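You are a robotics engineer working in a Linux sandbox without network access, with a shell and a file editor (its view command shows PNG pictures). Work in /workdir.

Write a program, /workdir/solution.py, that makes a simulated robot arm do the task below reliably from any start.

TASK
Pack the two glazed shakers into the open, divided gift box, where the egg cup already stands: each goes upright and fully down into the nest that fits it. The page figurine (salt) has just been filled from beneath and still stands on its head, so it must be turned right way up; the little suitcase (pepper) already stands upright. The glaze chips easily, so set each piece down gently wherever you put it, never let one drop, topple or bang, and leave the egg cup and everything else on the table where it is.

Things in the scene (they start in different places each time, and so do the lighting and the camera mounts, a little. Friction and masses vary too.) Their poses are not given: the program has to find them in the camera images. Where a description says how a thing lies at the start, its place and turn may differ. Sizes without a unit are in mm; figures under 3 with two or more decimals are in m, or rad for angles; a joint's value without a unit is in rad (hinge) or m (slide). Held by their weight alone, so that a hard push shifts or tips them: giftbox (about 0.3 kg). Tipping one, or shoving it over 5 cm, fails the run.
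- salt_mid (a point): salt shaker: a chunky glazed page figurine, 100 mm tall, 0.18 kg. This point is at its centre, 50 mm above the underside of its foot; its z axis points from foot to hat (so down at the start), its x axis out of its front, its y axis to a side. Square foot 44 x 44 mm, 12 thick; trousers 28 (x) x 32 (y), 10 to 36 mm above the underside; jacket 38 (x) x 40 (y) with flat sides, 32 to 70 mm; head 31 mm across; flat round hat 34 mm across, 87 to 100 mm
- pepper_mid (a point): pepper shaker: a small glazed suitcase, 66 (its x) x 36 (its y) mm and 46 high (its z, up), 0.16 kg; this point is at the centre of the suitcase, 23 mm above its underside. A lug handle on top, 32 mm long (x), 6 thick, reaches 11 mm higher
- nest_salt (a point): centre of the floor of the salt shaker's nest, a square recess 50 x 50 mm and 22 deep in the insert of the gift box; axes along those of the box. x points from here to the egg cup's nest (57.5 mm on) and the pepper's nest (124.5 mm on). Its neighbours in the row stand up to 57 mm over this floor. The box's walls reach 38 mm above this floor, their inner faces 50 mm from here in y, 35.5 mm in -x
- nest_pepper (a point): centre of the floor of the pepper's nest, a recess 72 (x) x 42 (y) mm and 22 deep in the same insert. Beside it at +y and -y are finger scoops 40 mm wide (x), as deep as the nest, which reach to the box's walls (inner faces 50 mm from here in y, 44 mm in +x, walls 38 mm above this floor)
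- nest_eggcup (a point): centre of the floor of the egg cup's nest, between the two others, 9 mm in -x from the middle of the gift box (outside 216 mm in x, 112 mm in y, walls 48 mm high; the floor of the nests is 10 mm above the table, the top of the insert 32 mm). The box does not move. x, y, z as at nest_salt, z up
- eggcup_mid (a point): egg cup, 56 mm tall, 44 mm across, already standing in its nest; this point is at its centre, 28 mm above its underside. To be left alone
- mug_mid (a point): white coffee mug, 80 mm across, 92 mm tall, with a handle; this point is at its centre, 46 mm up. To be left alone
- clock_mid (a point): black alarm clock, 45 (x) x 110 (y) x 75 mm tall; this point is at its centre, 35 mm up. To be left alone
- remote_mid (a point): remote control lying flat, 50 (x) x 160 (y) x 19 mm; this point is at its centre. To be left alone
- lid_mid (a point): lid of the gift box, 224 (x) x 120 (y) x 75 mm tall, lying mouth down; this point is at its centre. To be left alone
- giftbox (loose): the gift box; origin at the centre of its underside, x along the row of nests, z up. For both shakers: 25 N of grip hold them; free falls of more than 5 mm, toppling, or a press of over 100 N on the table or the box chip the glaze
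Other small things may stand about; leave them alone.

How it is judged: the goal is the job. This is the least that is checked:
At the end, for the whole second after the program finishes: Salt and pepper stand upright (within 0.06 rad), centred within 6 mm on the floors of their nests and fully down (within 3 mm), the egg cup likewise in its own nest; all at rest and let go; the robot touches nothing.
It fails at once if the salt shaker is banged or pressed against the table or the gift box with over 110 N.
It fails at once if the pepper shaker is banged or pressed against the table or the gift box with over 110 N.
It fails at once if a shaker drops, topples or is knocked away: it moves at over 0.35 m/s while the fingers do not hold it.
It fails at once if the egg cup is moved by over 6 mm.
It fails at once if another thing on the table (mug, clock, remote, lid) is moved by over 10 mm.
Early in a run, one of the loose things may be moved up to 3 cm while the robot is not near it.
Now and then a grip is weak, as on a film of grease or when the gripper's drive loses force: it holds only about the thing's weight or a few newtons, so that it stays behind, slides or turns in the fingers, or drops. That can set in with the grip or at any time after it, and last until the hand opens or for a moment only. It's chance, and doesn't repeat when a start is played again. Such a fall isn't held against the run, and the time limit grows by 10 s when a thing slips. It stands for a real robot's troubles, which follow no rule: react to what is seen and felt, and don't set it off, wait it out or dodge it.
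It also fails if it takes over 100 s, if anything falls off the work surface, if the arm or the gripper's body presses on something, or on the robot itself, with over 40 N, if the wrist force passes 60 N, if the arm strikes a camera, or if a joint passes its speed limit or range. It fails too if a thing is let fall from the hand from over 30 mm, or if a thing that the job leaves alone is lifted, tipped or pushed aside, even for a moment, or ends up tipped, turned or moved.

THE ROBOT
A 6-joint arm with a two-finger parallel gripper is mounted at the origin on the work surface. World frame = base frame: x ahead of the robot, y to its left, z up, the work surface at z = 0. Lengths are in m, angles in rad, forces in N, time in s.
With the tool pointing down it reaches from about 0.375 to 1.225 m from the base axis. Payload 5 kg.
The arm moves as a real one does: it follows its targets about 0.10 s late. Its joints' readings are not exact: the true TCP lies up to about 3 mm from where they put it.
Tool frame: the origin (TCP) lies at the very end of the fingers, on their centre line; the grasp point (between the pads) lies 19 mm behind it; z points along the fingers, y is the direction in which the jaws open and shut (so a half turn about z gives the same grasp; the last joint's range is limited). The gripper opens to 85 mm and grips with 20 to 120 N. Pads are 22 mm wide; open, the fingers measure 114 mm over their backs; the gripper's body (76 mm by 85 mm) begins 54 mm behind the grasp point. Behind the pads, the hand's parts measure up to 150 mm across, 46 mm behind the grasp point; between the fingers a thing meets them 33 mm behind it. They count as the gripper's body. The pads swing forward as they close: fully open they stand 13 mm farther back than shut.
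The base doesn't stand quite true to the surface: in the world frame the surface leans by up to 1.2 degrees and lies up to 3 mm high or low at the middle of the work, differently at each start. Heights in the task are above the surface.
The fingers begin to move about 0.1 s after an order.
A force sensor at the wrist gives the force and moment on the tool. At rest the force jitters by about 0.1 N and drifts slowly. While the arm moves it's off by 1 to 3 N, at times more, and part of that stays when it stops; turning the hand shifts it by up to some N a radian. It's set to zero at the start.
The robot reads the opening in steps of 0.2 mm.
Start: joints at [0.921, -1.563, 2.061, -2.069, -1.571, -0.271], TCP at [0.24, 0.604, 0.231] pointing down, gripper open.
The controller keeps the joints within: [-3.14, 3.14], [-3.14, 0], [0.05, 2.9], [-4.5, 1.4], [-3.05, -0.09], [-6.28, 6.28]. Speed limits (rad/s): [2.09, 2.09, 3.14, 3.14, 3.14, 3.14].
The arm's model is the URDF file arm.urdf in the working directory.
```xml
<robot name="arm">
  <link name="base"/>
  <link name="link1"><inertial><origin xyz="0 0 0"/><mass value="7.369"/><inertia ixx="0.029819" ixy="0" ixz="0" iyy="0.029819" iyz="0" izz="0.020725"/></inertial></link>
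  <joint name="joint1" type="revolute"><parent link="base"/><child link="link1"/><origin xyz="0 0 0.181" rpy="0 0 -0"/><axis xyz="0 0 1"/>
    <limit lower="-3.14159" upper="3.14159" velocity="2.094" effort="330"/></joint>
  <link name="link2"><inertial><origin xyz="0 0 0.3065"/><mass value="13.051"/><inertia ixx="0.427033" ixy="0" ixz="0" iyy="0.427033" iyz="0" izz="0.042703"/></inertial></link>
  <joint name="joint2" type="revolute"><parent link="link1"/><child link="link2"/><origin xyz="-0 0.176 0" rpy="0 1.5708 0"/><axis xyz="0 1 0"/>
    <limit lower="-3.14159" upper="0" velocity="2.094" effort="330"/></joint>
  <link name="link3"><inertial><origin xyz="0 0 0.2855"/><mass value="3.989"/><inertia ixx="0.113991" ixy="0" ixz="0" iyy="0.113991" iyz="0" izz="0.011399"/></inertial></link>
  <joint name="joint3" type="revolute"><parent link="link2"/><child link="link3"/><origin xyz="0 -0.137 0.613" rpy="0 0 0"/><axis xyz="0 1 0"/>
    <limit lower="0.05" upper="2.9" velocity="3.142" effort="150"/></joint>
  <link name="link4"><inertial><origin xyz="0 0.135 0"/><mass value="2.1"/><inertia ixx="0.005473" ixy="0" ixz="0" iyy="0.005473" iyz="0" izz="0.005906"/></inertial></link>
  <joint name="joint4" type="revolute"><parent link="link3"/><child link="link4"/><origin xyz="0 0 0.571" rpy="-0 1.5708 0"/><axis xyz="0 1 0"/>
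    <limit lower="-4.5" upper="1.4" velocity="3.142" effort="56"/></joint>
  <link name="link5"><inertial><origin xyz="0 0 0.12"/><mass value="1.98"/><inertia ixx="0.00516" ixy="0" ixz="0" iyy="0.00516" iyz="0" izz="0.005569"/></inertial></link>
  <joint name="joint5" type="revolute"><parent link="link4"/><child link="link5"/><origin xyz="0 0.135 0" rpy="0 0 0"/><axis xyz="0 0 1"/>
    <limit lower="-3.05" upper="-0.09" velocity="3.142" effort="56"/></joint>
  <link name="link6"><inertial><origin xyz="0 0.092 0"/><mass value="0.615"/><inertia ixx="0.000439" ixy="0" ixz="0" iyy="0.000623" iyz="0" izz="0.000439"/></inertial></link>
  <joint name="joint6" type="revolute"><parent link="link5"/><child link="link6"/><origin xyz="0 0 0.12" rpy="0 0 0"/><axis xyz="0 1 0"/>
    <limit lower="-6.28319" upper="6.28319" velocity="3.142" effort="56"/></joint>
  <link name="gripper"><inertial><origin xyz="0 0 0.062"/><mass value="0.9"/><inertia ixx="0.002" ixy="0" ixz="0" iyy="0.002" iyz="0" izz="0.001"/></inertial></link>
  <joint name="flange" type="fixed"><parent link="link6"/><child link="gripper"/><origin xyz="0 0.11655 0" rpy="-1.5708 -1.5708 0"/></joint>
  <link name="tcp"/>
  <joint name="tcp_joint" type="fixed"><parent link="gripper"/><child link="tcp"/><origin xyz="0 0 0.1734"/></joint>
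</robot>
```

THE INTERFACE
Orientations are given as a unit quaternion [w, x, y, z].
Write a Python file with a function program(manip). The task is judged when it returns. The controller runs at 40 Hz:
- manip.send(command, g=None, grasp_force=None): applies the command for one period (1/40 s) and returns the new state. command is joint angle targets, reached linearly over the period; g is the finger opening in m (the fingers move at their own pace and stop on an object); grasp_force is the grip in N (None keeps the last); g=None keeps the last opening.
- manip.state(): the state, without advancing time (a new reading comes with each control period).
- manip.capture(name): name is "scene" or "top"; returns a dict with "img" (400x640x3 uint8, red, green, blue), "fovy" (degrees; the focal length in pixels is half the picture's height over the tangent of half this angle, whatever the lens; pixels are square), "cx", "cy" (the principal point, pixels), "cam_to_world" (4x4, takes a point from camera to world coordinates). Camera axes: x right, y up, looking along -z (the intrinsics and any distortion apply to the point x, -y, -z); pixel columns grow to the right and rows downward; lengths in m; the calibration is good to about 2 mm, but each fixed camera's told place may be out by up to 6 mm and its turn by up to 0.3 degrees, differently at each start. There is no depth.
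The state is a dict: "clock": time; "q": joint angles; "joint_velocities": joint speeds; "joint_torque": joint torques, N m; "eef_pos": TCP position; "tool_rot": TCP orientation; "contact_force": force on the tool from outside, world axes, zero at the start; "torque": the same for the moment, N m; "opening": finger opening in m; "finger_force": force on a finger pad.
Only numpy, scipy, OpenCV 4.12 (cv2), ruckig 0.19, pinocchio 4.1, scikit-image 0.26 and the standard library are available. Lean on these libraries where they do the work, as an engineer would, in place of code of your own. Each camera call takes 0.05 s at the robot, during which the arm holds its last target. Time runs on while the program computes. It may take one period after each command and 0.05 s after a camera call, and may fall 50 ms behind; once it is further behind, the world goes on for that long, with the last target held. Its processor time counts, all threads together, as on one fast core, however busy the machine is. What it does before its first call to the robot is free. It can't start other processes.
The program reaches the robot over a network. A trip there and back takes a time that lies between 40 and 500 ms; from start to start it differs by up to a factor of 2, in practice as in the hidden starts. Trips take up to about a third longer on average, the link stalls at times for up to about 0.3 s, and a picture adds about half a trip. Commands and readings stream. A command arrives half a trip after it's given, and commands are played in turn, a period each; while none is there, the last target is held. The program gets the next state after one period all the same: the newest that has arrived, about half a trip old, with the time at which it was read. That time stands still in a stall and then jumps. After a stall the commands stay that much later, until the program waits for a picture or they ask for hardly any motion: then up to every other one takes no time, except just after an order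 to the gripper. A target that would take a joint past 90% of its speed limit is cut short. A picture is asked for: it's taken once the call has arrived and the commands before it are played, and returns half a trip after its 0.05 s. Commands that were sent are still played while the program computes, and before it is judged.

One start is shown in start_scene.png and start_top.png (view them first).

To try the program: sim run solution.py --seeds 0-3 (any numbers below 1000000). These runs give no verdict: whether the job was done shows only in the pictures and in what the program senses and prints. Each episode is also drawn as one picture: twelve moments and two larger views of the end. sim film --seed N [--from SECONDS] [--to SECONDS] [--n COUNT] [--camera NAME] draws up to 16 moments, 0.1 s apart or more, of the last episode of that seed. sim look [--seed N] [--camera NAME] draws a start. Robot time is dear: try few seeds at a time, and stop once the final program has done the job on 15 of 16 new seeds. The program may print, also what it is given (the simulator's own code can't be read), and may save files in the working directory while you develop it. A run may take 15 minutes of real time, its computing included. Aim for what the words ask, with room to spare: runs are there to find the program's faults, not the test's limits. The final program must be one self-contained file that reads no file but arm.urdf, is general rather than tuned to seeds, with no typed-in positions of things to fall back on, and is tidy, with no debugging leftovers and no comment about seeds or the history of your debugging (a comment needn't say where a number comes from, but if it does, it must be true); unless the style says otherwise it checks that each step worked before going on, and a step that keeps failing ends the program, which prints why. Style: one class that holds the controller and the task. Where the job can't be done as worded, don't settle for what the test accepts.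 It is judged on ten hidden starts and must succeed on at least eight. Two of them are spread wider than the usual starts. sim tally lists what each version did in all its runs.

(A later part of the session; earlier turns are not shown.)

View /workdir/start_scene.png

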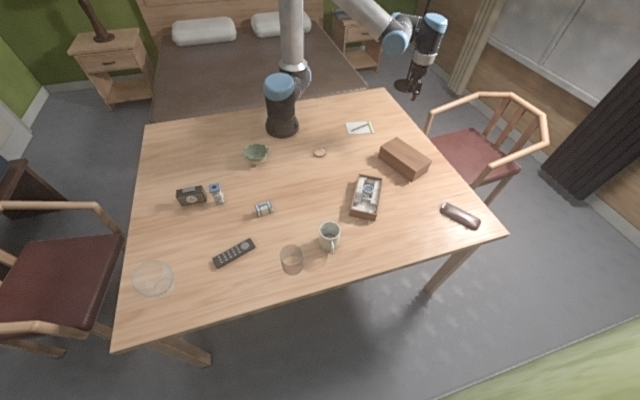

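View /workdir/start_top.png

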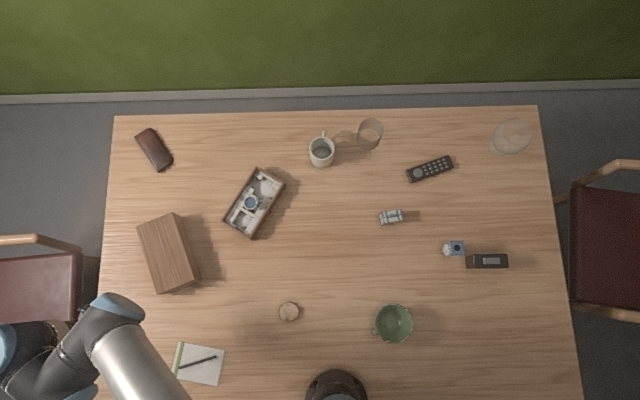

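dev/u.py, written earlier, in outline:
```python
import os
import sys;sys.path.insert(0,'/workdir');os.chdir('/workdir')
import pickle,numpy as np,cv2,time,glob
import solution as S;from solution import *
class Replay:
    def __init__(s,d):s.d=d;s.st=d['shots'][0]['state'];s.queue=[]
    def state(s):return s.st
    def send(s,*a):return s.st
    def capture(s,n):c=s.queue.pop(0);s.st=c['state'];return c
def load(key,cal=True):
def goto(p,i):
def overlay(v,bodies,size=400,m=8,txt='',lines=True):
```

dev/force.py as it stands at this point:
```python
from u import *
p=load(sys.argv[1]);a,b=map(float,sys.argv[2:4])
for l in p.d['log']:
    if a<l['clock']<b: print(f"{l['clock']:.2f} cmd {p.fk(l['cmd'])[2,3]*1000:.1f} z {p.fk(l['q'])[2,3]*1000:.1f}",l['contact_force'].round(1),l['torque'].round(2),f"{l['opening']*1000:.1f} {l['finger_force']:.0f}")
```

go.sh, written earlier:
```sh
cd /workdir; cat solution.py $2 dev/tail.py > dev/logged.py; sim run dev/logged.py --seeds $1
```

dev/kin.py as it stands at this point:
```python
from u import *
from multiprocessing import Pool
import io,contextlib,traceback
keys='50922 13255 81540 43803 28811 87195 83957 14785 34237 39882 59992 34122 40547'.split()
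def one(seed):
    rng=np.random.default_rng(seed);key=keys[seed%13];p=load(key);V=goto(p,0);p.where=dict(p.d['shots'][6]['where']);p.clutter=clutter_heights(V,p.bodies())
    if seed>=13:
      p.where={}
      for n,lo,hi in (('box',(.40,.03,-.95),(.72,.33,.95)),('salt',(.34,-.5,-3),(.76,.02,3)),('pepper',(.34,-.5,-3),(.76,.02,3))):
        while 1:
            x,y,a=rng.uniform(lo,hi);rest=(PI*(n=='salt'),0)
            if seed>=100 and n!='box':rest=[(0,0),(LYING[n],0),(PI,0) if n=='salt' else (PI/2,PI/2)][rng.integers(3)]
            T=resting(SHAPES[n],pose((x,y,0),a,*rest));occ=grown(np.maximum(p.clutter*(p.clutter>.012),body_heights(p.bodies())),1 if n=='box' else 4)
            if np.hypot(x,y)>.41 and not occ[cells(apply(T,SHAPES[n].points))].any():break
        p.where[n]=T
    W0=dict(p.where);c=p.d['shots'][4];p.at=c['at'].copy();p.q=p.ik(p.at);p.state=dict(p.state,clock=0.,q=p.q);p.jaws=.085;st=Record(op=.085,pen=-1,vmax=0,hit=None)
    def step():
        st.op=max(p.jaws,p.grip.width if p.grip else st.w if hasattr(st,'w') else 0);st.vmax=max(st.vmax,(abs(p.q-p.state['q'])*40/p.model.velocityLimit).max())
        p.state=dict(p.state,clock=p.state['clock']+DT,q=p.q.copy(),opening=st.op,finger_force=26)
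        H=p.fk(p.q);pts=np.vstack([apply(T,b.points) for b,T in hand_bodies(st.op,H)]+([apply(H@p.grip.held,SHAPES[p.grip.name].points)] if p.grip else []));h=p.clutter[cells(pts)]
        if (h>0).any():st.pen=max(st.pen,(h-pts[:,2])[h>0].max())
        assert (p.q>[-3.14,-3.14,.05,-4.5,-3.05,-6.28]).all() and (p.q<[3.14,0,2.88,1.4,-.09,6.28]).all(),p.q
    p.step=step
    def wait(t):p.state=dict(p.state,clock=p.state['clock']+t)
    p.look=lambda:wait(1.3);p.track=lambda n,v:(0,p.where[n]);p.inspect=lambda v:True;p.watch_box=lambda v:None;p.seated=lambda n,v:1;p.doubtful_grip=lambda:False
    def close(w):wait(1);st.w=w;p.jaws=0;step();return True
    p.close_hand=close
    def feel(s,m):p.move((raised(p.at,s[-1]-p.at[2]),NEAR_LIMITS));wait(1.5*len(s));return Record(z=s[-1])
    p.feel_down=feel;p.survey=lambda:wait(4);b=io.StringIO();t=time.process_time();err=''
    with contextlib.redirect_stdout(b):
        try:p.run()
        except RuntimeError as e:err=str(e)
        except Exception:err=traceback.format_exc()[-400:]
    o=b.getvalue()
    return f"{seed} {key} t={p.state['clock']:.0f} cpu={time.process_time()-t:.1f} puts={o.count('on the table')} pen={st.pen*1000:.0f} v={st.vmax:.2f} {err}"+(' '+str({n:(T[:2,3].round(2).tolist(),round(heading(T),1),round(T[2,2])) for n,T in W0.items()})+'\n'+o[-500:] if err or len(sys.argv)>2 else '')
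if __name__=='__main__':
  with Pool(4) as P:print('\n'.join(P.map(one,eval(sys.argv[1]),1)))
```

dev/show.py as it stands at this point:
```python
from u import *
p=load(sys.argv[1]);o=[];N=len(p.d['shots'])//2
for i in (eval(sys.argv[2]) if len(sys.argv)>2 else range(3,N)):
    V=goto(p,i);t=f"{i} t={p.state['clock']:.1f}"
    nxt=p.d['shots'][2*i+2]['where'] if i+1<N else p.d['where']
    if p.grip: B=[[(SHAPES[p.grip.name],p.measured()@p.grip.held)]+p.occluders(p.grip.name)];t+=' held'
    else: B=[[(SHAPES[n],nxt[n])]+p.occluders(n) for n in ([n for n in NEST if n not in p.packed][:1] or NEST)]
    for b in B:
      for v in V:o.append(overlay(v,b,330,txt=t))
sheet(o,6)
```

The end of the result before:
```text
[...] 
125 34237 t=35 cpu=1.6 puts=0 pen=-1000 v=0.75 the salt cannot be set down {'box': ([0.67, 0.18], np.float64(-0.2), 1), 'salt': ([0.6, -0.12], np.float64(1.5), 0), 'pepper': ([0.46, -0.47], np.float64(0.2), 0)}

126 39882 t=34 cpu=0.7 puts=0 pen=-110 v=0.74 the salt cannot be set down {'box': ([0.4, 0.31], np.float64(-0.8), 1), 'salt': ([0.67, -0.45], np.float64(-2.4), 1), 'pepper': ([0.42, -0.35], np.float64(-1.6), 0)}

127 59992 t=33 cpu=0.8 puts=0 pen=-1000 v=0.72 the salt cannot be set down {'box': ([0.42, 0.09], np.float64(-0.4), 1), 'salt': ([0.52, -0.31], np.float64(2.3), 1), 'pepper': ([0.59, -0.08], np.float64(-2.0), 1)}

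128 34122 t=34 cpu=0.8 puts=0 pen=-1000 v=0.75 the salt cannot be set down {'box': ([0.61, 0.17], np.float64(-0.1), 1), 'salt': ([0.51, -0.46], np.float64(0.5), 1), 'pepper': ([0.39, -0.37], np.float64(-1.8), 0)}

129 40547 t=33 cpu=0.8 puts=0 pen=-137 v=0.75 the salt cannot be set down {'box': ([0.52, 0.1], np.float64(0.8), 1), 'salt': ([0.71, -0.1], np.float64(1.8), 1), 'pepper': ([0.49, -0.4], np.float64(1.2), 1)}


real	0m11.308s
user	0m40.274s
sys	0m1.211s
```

```bash
cd /workdir/dev && sed -i 's/p.look=lambda:wait(1.3);/p.look=lambda:wait(1.3) or [1];/' kin.py && (python kin.py "range(60)"; python kin.py "range(100,130)") | cut -c1-250 | paste -sd'|' | fold -w 4000
```

```text
0 50922 t=47 cpu=1.2 puts=1 pen=-28 v=0.75 |1 13255 t=47 cpu=1.1 puts=1 pen=-32 v=0.75 |2 81540 t=48 cpu=0.7 puts=1 pen=-28 v=0.75 |3 43803 t=47 cpu=0.7 puts=1 pen=-25 v=0.75 |4 28811 t=46 cpu=0.7 puts=1 pen=-27 v=0.75 |5 87195 t=46 cpu=0.9 puts=1 pen=-1000 v=0.75 |6 83957 t=48 cpu=0.7 puts=1 pen=-29 v=0.75 |7 14785 t=46 cpu=1.0 puts=1 pen=-87 v=0.75 |8 34237 t=47 cpu=0.6 puts=1 pen=-55 v=0.75 |9 39882 t=47 cpu=0.8 puts=1 pen=-34 v=0.75 |10 59992 t=46 cpu=0.7 puts=1 pen=-85 v=0.75 |11 34122 t=46 cpu=0.7 puts=1 pen=-24 v=0.66 |12 40547 t=46 cpu=1.0 puts=1 pen=-99 v=0.75 |13 50922 t=49 cpu=0.7 puts=1 pen=-20 v=0.75 |14 13255 t=47 cpu=1.1 puts=1 pen=-31 v=0.68 |15 81540 t=47 cpu=0.8 puts=1 pen=-20 v=0.75 |16 43803 t=46 cpu=0.8 puts=1 pen=-43 v=0.75 |17 28811 t=49 cpu=0.8 puts=1 pen=-40 v=0.75 |18 87195 t=48 cpu=0.7 puts=1 pen=-19 v=0.75 |19 83957 t=46 cpu=0.8 puts=1 pen=-75 v=0.75 |20 14785 t=46 cpu=0.7 puts=1 pen=-174 v=0.75 |21 34237 t=47 cpu=1.1 puts=1 pen=-23 v=0.75 |22 39882 t=47 cpu=0.7 puts=1 pen=-1000 v=0.75 |23 59992 t=49 cpu=1.0 puts=1 pen=-45 v=0.75 |24 34122 t=46 cpu=0.9 puts=1 pen=-126 v=0.75 |25 40547 t=47 cpu=0.5 puts=1 pen=-202 v=0.75 |26 50922 t=47 cpu=1.1 puts=1 pen=-14 v=0.75 |27 13255 t=49 cpu=1.0 puts=1 pen=-26 v=0.75 |28 81540 t=50 cpu=1.0 puts=1 pen=-25 v=0.75 |29 43803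 t=47 cpu=0.8 puts=1 pen=-89 v=0.75 |30 28811 t=46 cpu=0.8 puts=1 pen=-108 v=0.74 |31 87195 t=48 cpu=0.7 puts=1 pen=-35 v=0.75 |32 83957 t=46 cpu=1.0 puts=1 pen=-52 v=0.75 |33 14785 t=47 cpu=0.9 puts=1 pen=-19 v=0.75 |34 34237 t=47 cpu=0.8 puts=1 pen=-84 v=0.75 |35 39882 t=48 cpu=1.1 puts=1 pen=-70 v=0.75 |36 59992 t=46 cpu=0.9 puts=1 pen=-147 v=0.75 |37 34122 t=49 cpu=1.2 puts=1 pen=-30 v=0.75 |38 40547 t=46 cpu=0.9 puts=1 pen=-119 v=0.65 |39 50922 t=47 cpu=1.1 puts=1 pen=-51 v=0.75 |40 13255 t=49 cpu=1.2 puts=1 pen=-31 v=0.75 |41 81540 t=46 cpu=0.6 puts=1 pen=-46 v=0.75 |42 43803 t=47 cpu=0.7 puts=1 pen=-14 v=0.75 |43 28811 t=46 cpu=1.0 puts=1 pen=-45 v=0.75 |44 87195 t=46 cpu=0.8 puts=1 pen=-1000 v=0.74 |45 83957 t=46 cpu=1.0 puts=1 pen=-16 v=0.75 |46 14785 t=47 cpu=0.6 puts=1 pen=-14 v=0.75 |47 34237 t=46 cpu=0.6 puts=1 pen=-20 v=0.75 |48 39882 t=46 cpu=1.0 puts=1 pen=-111 v=0.75 |49 59992 t=45 cpu=1.0 puts=1 pen=-27 v=0.74 |50 34122 t=48 cpu=0.9 puts=1 pen=-20 v=0.75 |51 40547 t=47 cpu=0.9 puts=1 pen=-69 v=0.75 |52 50922 t=48 cpu=0.9 puts=1 pen=-27 v=0.75 |53 13255 t=46 cpu=1.0 puts=1 pen=-67 v=0.72 |54 81540 t=47 cpu=0.9 puts=1 pen=-1000 v=0.75 |55 43803 t=46 cpu=0.8 puts=1 pen=-55 v=0.75 |56 28811 t=48 cpu=0.8 puts=1 pen=-51 v=0.75 |57 87195 t=47 cpu=0.8 puts=1 pen=-23 v=0.75 |58 83957 t=46 cpu=1.1 puts=1 pen=-103 v=0.75 |59 14785 t=49 cpu=1.4 puts=1 pen=-22 v=0.75 |100 39882 t=57 cpu=1.4 puts=2 pen=-23 v=0.66 |101 59992 t=58 cpu=1.1 puts=2 pen=-29 v=0.75 |102 34122 t=46 cpu=0.8 puts=1 pen=-215 v=0.75 |103 40547 t=34 cpu=0.4 puts=0 pen=-167 v=0.75 |104 50922 t=47 cpu=0.7 puts=1 pen=-51 v=0.75 |105 13255 t=45 cpu=1.0 puts=1 pen=-52 v=0.75 |106 81540 t=48 cpu=0.6 puts=1 pen=-39 v=0.75 |107 43803 t=47 cpu=0.7 puts=1 pen=-28 v=0.75 |108 28811 t=36 cpu=0.8 puts=0 pen=-39 v=0.75 |109 87195 t=46 cpu=0.6 puts=1 pen=3 v=0.75 |110 83957 t=48 cpu=1.2 puts=1 pen=-18 v=0.75 |111 14785 t=46 cpu=0.6 puts=1 pen=-1000 v=0.75 |112 34237 t=59 cpu=1.2 puts=2 pen=-72 v=0.75 |113 39882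 t=46 cpu=0.7 puts=1 pen=-1000 v=0.75 |114 59992 t=47 cpu=0.7 puts=1 pen=-27 v=0.75 |115 34122 t=37 cpu=0.6 puts=0 pen=-27 v=0.75 |116 40547 t=47 cpu=0.8 puts=1 pen=-24 v=0.75 |117 50922 t=48 cpu=0.9 puts=1 pen=-16 v=0.75 |118 13255 t=46 cpu=0.9 puts=1 pen=-48 v=0.75 |119 81540 t=58 cpu=0.8 puts=2 pen=-34 v=0.75 |120 43803 t=47 cpu=0.9 puts=1 pen=-23 v=0.75 |121 28811 t=35 cpu=0.8 puts=0 pen=-2 v=0.75 |122 87195 t=36 cpu=1.0 puts=0 pen=-108 v=0.75 |123 83957 t=48 cpu=0.8 puts=1 pen=-29 v=0.75 |124 14785 t=36 cpu=0.8 puts=0 pen=-26 v=0.75 |125 34237 t=48 cpu=1.0 puts=1 pen=-32 v=0.75 |126 39882 t=37 cpu=0.8 puts=0 pen=-19 v=0.75 |127 59992 t=34 cpu=0.7 puts=0 pen=-160 v=0.75 |1
28 34122 t=48 cpu=1.2 puts=1 pen=-24 v=0.75 |129 40547 t=34 cpu=0.9 puts=0 pen=-137 v=0.75
```

```bash
cd /workdir/dev && cat > t21.py <<'E'
from u import *
p=load('34237');goto(p,3);p.where['box']=pose((.55,.2,0),0);p.where['salt']=resting(SHAPES['salt'],pose((.55,-.2,0),0,LYING['salt']));p.clutter*=0
p.where['pepper']=p.where['box']@pose((.058,0,.033));p.refresh_map('salt')
def sd(pts,bodies):
    return min((apply(np.linalg.inv(T),pts)@q.planes[:,:3].T+q.planes[:,3]).max(1).min() for b,T in bodies for q in b.parts)
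for lean in (.7,.85,1):
  g=p.grasp('salt',0,lean)
  for y in (0,PI):
    s=p.nest_setting(g,y);pts=np.vstack([apply(T,b.points) for b,T in hand_bodies(.055,hand_pose(s))])
    print(lean,s.round(3),round(sd(pts,p.bodies('salt'))*1000,1),p.crowding(s,.053), 'pick low',np.vstack([apply(T,b.points) for b,T in hand_bodies(.059,hand_pose(g.pick))])[:,2].min().round(4))
E
python t21.py
```

```bash
cd /workdir && sh dev/go.sh 13-15 dev/drop.py
```

```text
0.7 [ 0.489  0.2    0.057  0.    -0.916] 11.1 0.0 pick low 0.0136
0.7 [ 0.478  0.2    0.057  3.142 -0.916] 11.1 0.17415209071100987 pick low 0.0136
0.85 [ 0.488  0.2    0.056  0.    -0.766] 12.3 0.0 pick low 0.0125
0.85 [ 0.479  0.2    0.056  3.142 -0.766] 12.3 0.06835123822946523 pick low 0.0125
1 [ 0.488  0.2    0.055  0.    -0.616] 13.5 0.0 pick low 0.0117
1 [ 0.479  0.2    0.055  3.142 -0.616] 13.5 0.0 pick low 0.0117
```

```text
seed 13: ran (83.06 s, 5.29 s of it while the program computed)
  peaks (forces smoothed over 0.04 s; joint_speed as a share of its limit): {'wrist_N': 17.75, 'joint_speed': 0.73}
  printed:
      3.8 s  the box is at [0.539 0.154 0.   ]
      3.8 s  the salt is at [ 0.535 -0.29   0.05 ]
      3.8 s  the pepper is at [ 0.656 -0.106  0.023]
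     14.3 s  the salt is set down on the table
     24.0 s  #### FORCED 4 at [ 0.468  0.174  0.084 -3.426 -0.776]
     24.7 s  the salt has met the rim of its nest
     25.2 s  the hand has met something unexpected
     25.5 s  the salt does not land where it should
     28.2 s  the salt has slipped in the fingers
     33.1 s  the salt is set down on the table
     41.7 s  #### FORCED 4 at [ 0.476  0.172  0.088 -3.426  0.012]
     42.3 s  the salt has met the rim of its nest
     43.4 s  the salt has met the rim of its nest
     44.5 s  the salt has met the rim of its nest
     45.6 s  the salt has met the rim of its nest
     46.1 s  the salt does not land where it should
     49.1 s  the salt has slipped in the fingers
     54.5 s  the salt is set down on the table
     66.0 s  the salt is in its nest
     68.1 s  the pepper has moved by 25 mm
     79.1 s  the pepper is in its nest
     81.5 s  both shakers are packed
    log 44668
seed 14: ran (49.77 s, 3.93 s of it while the program computed)
  peaks (forces smoothed over 0.04 s; joint_speed as a share of its limit): {'wrist_N': 29.96, 'joint_speed': 0.75}
  printed:
      4.2 s  the box is at [0.487 0.246 0.   ]
      4.2 s  the salt is at [ 0.525 -0.379  0.05 ]
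      4.2 s  the pepper is at [ 0.577 -0.104  0.023]
      9.1 s  #### FORCED 14 at [ 0.538 -0.35   0.104 -3.306  0.234]
     10.4 s  the salt has slipped out of the hand
     13.8 s  the salt is at [ 0.565 -0.343  0.02 ]
     25.5 s  the salt is set down on the table
     35.4 s  #### FORCED 4 at [ 0.42   0.215  0.096 -2.708 -0.753]
     35.8 s  the salt does not land where it should
     39.3 s  the salt has slipped in the fingers
     43.8 s  the salt does not land where it should
     48.3 s  the salt does not land where it should
     48.3 s  stopped: the salt cannot be set down
    log 48591
seed 15: ran (68.89 s, 4.93 s of it while the program computed)
  peaks (forces smoothed over 0.04 s; joint_speed as a share of its limit): {'wrist_N': 18.06, 'joint_speed': 0.75}
  printed:
      3.6 s  the box is at [0.441 0.272 0.   ]
      3.6 s  the salt is at [ 0.46 -0.3   0.05]
      3.6 s  the pepper is at [ 0.525 -0.094  0.023]
      6.3 s  the salt has moved by 27 mm
      9.8 s  #### FORCED 4 at [ 0.458 -0.322  0.104 -3.263  0.622]
     12.7 s  the salt has slipped in the fingers
     18.9 s  the salt is set down on the table
     20.5 s  the salt has moved by 21 mm
     24.1 s  #### FORCED 4 at [ 0.463 -0.261  0.103 -3.996  0.047]
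     25.1 s  the salt has slipped out of the hand
     28.8 s  the salt is at [ 0.456 -0.253  0.02 ]
     39.6 s  the salt is set down on the table
     53.3 s  the salt is in its nest
     65.3 s  the pepper is in its nest
     67.3 s  both shakers are packed
    log 88235
seed 13 drawn, picture: /workdir/pics/film_30_13.png
seed 14 drawn, picture: /workdir/pics/film_30_14.png
seed 15 drawn, picture: /workdir/pics/film_30_15.png
3 run
```

```bash
cd /workdir/dev && sed -i 's/B=\[\[(SHAPES\[n\],nxt\[n\])\]/B=[[(SHAPES[n],nxt.get(n,p.d["where"].get(n,np.eye(4))))]/' show.py && sed -i "s/B=\[\[(SHAPES\[p.grip.name\],p.measured()@p.grip.held)\]/p.inspect(V);B=[[(SHAPES[p.grip.name],p.measured()@p.grip.held)]/" show.py && python show.py 48591 && python force.py 48591 35 36.2 && python force.py 48591 42.6 44
```

View /tmp/z.png

```text
35.01 cmd 103.6 z 131.0 [-0.6  0.3 -1.3] [ 0.75 -1.52  0.01] 37.6 27
35.03 cmd 103.5 z 128.1 [-0.7  1.3 -1.5] [ 0.74 -1.55  0.  ] 37.6 27
35.06 cmd 103.5 z 125.1 [-0.3  0.5 -1.7] [ 0.77 -1.57  0.02] 37.6 27
35.08 cmd 103.5 z 123.0 [-0.4  0.6 -1.9] [ 0.77 -1.59  0.03] 37.6 27
35.11 cmd 103.5 z 118.8 [-0.2  0.  -2.3] [ 0.78 -1.64  0.03] 37.6 27
35.13 cmd 103.5 z 115.8 [-1.  -0.2 -3.1] [ 0.8  -1.66  0.02] 37.6 27
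35.16 cmd 103.5 z 113.1 [-0.8 -0.2 -2.7] [ 0.81 -1.69  0.02] 37.6 27
35.18 cmd 103.5 z 110.6 [ 0.4 -0.2 -3.4] [ 0.8  -1.72  0.03] 37.6 27
35.21 cmd 103.5 z 108.5 [-0.  -0.2 -3.7] [ 0.82 -1.72  0.03] 37.6 27
35.23 cmd 103.5 z 107.3 [ 0.4  0.6 -3.4] [ 0.81 -1.73  0.03] 37.6 27
35.26 cmd 103.5 z 105.5 [ 0.3  0.  -3.5] [ 0.8  -1.71  0.02] 37.6 27
35.27 cmd 103.5 z 104.9 [-0.2  0.5 -3.7] [ 0.8  -1.69  0.01] 37.6 27
35.31 cmd 103.1 z 104.0 [ 0.2  0.3 -2.6] [ 0.8  -1.66  0.02] 37.6 27
35.33 cmd 102.3 z 103.7 [ 0.   0.1 -2.8] [ 0.8  -1.65  0.02] 37.6 27
35.35 cmd 101.2 z 103.6 [ 0.   0.  -2.3] [ 0.78 -1.64  0.  ] 37.6 27
35.38 cmd 100.0 z 103.4 [ 0.1  0.1 -2.2] [ 0.78 -1.62  0.02] 37.6 27
35.41 cmd 98.7 z 103.4 [ 0.  -0.1 -2. ] [ 0.77 -1.61  0.02] 37.6 27
35.42 cmd 97.5 z 103.4 [ 0.1 -0.  -1.9] [ 0.77 -1.62  0.02] 37.6 27
35.46 cmd 96.2 z 103.3 [-0.1 -0.2 -1.5] [ 0.76 -1.56  0.02] 37.6 27
35.48 cmd 95.0 z 103.1 [ 0.4 -0.2 -1.4] [ 0.75 -1.59  0.02] 37.6 27
35.51 cmd 93.7 z 102.8 [ 0.   0.3 -1.3] [ 0.74 -1.55  0.02] 37.6 27
35.53 cmd 92.5 z 102.2 [ 0.   0.2 -0.9] [ 0.75 -1.54  0.02] 37.6 27
35.56 cmd 91.2 z 101.4 [-0.2  0.1 -1.3] [ 0.76 -1.57  0.01] 37.6 27
35.58 cmd 90.0 z 100.4 [ 0.1  0.2 -1.4] [ 0.74 -1.58  0.01] 37.6 27
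35.61 cmd 88.7 z 99.3 [-0.2  0.  -1.4] [ 0.76 -1.6   0.02] 37.6 27
35.63 cmd 87.5 z 98.1 [-0.  -0.1 -1.7] [ 0.77 -1.6   0.02] 37.6 27
35.66 cmd 86.3 z 96.9 [ 0.3  0.1 -1.1] [ 0.76 -1.59  0.01] 37.6 27
35.68 cmd 85.3 z 95.7 [0.4 0.  0.5] [ 0.59 -1.24  0.01] 39.2 0
35.71 cmd 92.3 z 94.4 [0.5 0.5 0.9] [ 0.6  -1.24  0.01] 39.6 0
35.73 cmd 99.3 z 93.2 [-0.4  0.4  0.1] [ 0.61 -1.26  0.02] 39.6 0
35.75 cmd 106.3 z 92.4 [-0.6  0.2  0.5] [ 0.61 -1.26  0.02] 39.6 0
35.88 cmd 106.3 z 89.7 [-0.8 -0.8 -7.6] [ 0.97 -2.11  0.05] 33.0 26
35.91 cmd 106.5 z 92.7 [-1.3 -0.6 -7.1] [ 0.94 -1.92  0.01] 33.0 26
35.93 cmd 106.6 z 96.8 [-1.6  0.1 -0.9] [ 0.64 -1.3  -0.01] 33.0 26
35.95 cmd 106.8 z 99.3 [-0.7 -0.9  1.1] [ 0.61 -1.25  0.01] 33.0 26
35.98 cmd 107.0 z 102.9 [-0.3 -0.2  0.7] [ 0.62 -1.34  0.03] 33.0 26
36.01 cmd 107.2 z 104.5 [0.  0.2 0.1] [ 0.67 -1.44  0.02] 33.0 26
36.03 cmd 107.4 z 105.4 [ 0.3  0.6 -0.9] [ 0.7  -1.48  0.02] 33.0 26
36.06 cmd 107.5 z 105.9 [ 0.   0.2 -1.6] [ 0.72 -1.54  0.02] 33.0 26
36.08 cmd 107.6 z 106.2 [-0.3  0.2 -1.9] [ 0.73 -1.56  0.02] 33.0 26
36.10 cmd 107.7 z 106.3 [-0.4  0.1 -1.8] [ 0.76 -1.58  0.01] 33.0 26
36.12 cmd 107.7 z 106.5 [-0.3  0.1 -2.3] [ 0.74 -1.6   0.04] 33.0 26
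36.16 cmd 107.7 z 106.7 [-0.2  0.3 -2.1] [ 0.76 -1.59  0.01] 33.0 26
36.18 cmd 107.7 z 106.9 [-0.   0.2 -1.9] [ 0.74 -1.59  0.03] 33.0 26
42.62 cmd 95.3 z 117.6 [-0.3 -0.2 -1.3] [ 0.38 -0.02 -0.  ] 33.0 26
42.65 cmd 93.0 z 115.7 [-0.3 -0.5 -1.2] [ 0.4  -0.02  0.01] 33.0 26
42.67 cmd 91.1 z 113.7 [-0.4 -0.5 -1.3] [ 0.4  -0.02  0.02] 33.0 26
42.70 cmd 89.7 z 111.5 [-0.2 -0.7 -1.3] [ 0.42 -0.03 -0.01] 33.0 26
42.72 cmd 88.8 z 109.8 [-0.1 -0.6 -1.6] [ 0.43 -0.03  0.01] 33.0 26
42.74 cmd 88.3 z 107.1 [-0.1 -0.5 -2.3] [ 0.44 -0.03 -0.  ] 33.0 26
42.77 cmd 88.0 z 103.3 [-0.5 -1.  -3.5] [ 0.45 -0.   -0.  ] 33.0 26
42.80 cmd 87.9 z 100.5 [ 0.4 -0.  -3.3] [ 0.46 -0.01  0.  ] 33.0 26
42.83 cmd 87.9 z 97.9 [ 1.  -0.9 -2.8] [ 0.47 -0.04  0.01] 33.0 26
42.85 cmd 87.9 z 95.5 [ 0.4 -0.8 -2.6] [ 0.47 -0.05  0.02] 33.0 26
42.88 cmd 87.9 z 93.3 [ 1.2 -1.2 -3.3] [ 0.48 -0.02  0.01] 33.0 26
42.90 cmd 87.9 z 91.5 [ 0.6 -0.7 -3.8] [ 0.48 -0.01  0.01] 33.0 26
42.92 cmd 87.9 z 90.2 [ 0.2 -0.1 -3.3] [ 0.47 -0.02  0.01] 33.0 26
42.95 cmd 87.9 z 89.2 [ 0.1 -0.1 -2.8] [ 0.47 -0.04  0.01] 33.0 26
42.97 cmd 87.5 z 88.7 [ 0.1 -0.1 -2.8] [ 0.49 -0.01  0.  ] 33.0 26
43.00 cmd 86.8 z 88.2 [ 0.1 -0.4 -2.5] [ 0.46 -0.01  0.01] 33.0 26
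43.02 cmd 85.7 z 87.9 [-0.5 -0.3 -2.1] [ 0.46 -0.02  0.02] 33.0 26
43.05 cmd 84.4 z 87.8 [-0.2  0.  -2.4] [ 0.45 -0.03 -0.  ] 33.0 26
43.07 cmd 83.2 z 87.8 [ 0.1  0.  -2.4] [ 0.45 -0.04  0.01] 33.0 26
43.10 cmd 81.9 z 87.8 [ 0.1 -0.1 -2. ] [ 0.44 -0.03  0.  ] 33.0 26
43.12 cmd 80.7 z 87.7 [-0.2 -0.1 -1.6] [ 0.45 -0.   -0.  ] 33.0 26
43.15 cmd 79.4 z 87.7 [-0.1 -0.1 -1.6] [ 0.43 -0.01 -0.  ] 33.0 26
43.17 cmd 78.2 z 87.4 [ 0.1 -0.3 -1.4] [ 0.43 -0.01  0.01] 33.0 26
43.20 cmd 76.9 z 86.9 [-0.1 -0.6 -1.7] [ 0.42 -0.01  0.01] 33.0 26
43.23 cmd 75.7 z 86.1 [-0.2 -0.5 -1.5] [ 0.44 -0.04  0.  ] 33.0 26
43.25 cmd 74.4 z 85.2 [ 0.1 -0.7 -1.5] [ 0.42 -0.01  0.  ] 33.0 26
43.27 cmd 73.2 z 84.1 [ 0.1 -0.4 -2.4] [ 0.45 -0.01  0.01] 33.0 26
43.30 cmd 71.9 z 82.9 [ 0.1 -0.2 -2.6] [ 0.43 -0.02 -0.01] 33.0 26
43.33 cmd 70.7 z 81.7 [-0.6 -0.2 -2.2] [ 0.45 -0.02 -0.01] 33.0 26
43.35 cmd 69.4 z 80.5 [-0.2  0.  -2.4] [ 0.45 -0.02  0.  ] 33.0 26
43.38 cmd 68.2 z 79.2 [ 0.   0.2 -2.7] [ 0.44 -0.02  0.  ] 33.0 26
43.39 cmd 66.9 z 78.4 [ 0.2  0.  -2.6] [ 0.44 -0.03  0.01] 33.0 26
43.42 cmd 65.9 z 77.2 [ 0.   0.3 -2.4] [ 0.46 -0.02 -0.02] 33.0 26
43.44 cmd 65.1 z 75.9 [-0.1 -0.  -2.3] [ 0.45 -0.   -0.  ] 33.0 26
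43.48 cmd 64.5 z 74.2 [ 0.3  0.  -1.9] [ 0.43 -0.03 -0.  ] 33.0 26
43.50 cmd 64.0 z 73.0 [ 0.4  0.4 -2.2] [ 0.45 -0.02 -0.  ] 33.0 26
43.52 cmd 63.6 z 71.7 [ 0.2  0.1 -2. ] [ 0.44 -0.03  0.01] 33.0 26
43.55 cmd 63.2 z 70.5 [-2.9 -2.6 13.2] [-1.24  0.71 -0.1 ] 33.0 27
43.58 cmd 70.5 z 69.6 [ 0.5 -3.6 16.6] [-1.4   0.15 -0.  ] 33.0 27
43.60 cmd 70.5 z 68.8 [-0.7 -4.8 20. ] [-1.73  0.4  -0.05] 33.0 27
43.62 cmd 70.5 z 68.0 [-0.7 -5.3 21.7] [-1.91  0.39 -0.03] 33.0 28
43.65 cmd 70.5 z 67.2 [-0.4 -5.5 18.4] [-1.62  0.29 -0.  ] 33.0 27
43.67 cmd 70.5 z 66.5 [ 0.7 -4.2 16.1] [-1.4  -0.02 -0.  ] 33.0 27
43.69 cmd 70.5 z 66.0 [ 0.4 -3.9 14.4] [-1.18 -0.05 -0.02] 33.0 27
43.73 cmd 70.5 z 65.4 [ 1.1 -3.1  7.2] [-0.67 -0.24  0.03] 33.0 27
43.75 cmd 70.5 z 66.0 [-0.6  1.6 -0.9] [ 0.87  0.04 -0.01] 33.0 27
43.77 cmd 70.5 z 66.8 [-0.8  1.3  0.2] [ 0.7   0.05 -0.  ] 33.0 26
43.80 cmd 70.5 z 68.4 [-0.2  0.2 -0.7] [0.44 0.02 0.01] 33.0 26
43.83 cmd 70.7 z 69.3 [ 0.1 -0.  -1.9] [ 0.29  0.   -0.  ] 33.0 26
43.85 cmd 71.2 z 69.8 [ 0.1 -0.  -1.6] [ 0.39 -0.02  0.  ] 33.0 26
43.88 cmd 72.1 z 70.1 [-0.1  0.3 -1.7] [ 0.51 -0.02 -0.01] 33.0 26
43.90 cmd 73.6 z 70.3 [ 0.1 -0.  -2.1] [ 0.46 -0.02  0.  ] 33.0 26
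43.92 cmd 75.9 z 70.4 [ 0.1 -0.3 -2.4] [ 0.4  -0.02  0.02] 33.0 26
43.94 cmd 78.8 z 70.4 [-0.  -0.1 -2.3] [ 0.4  -0.04  0.01] 33.0 26
43.98 cmd 82.4 z 70.4 [ 0.1  0.1 -2.4] [ 0.48 -0.03  0.  ] 33.0 26
```

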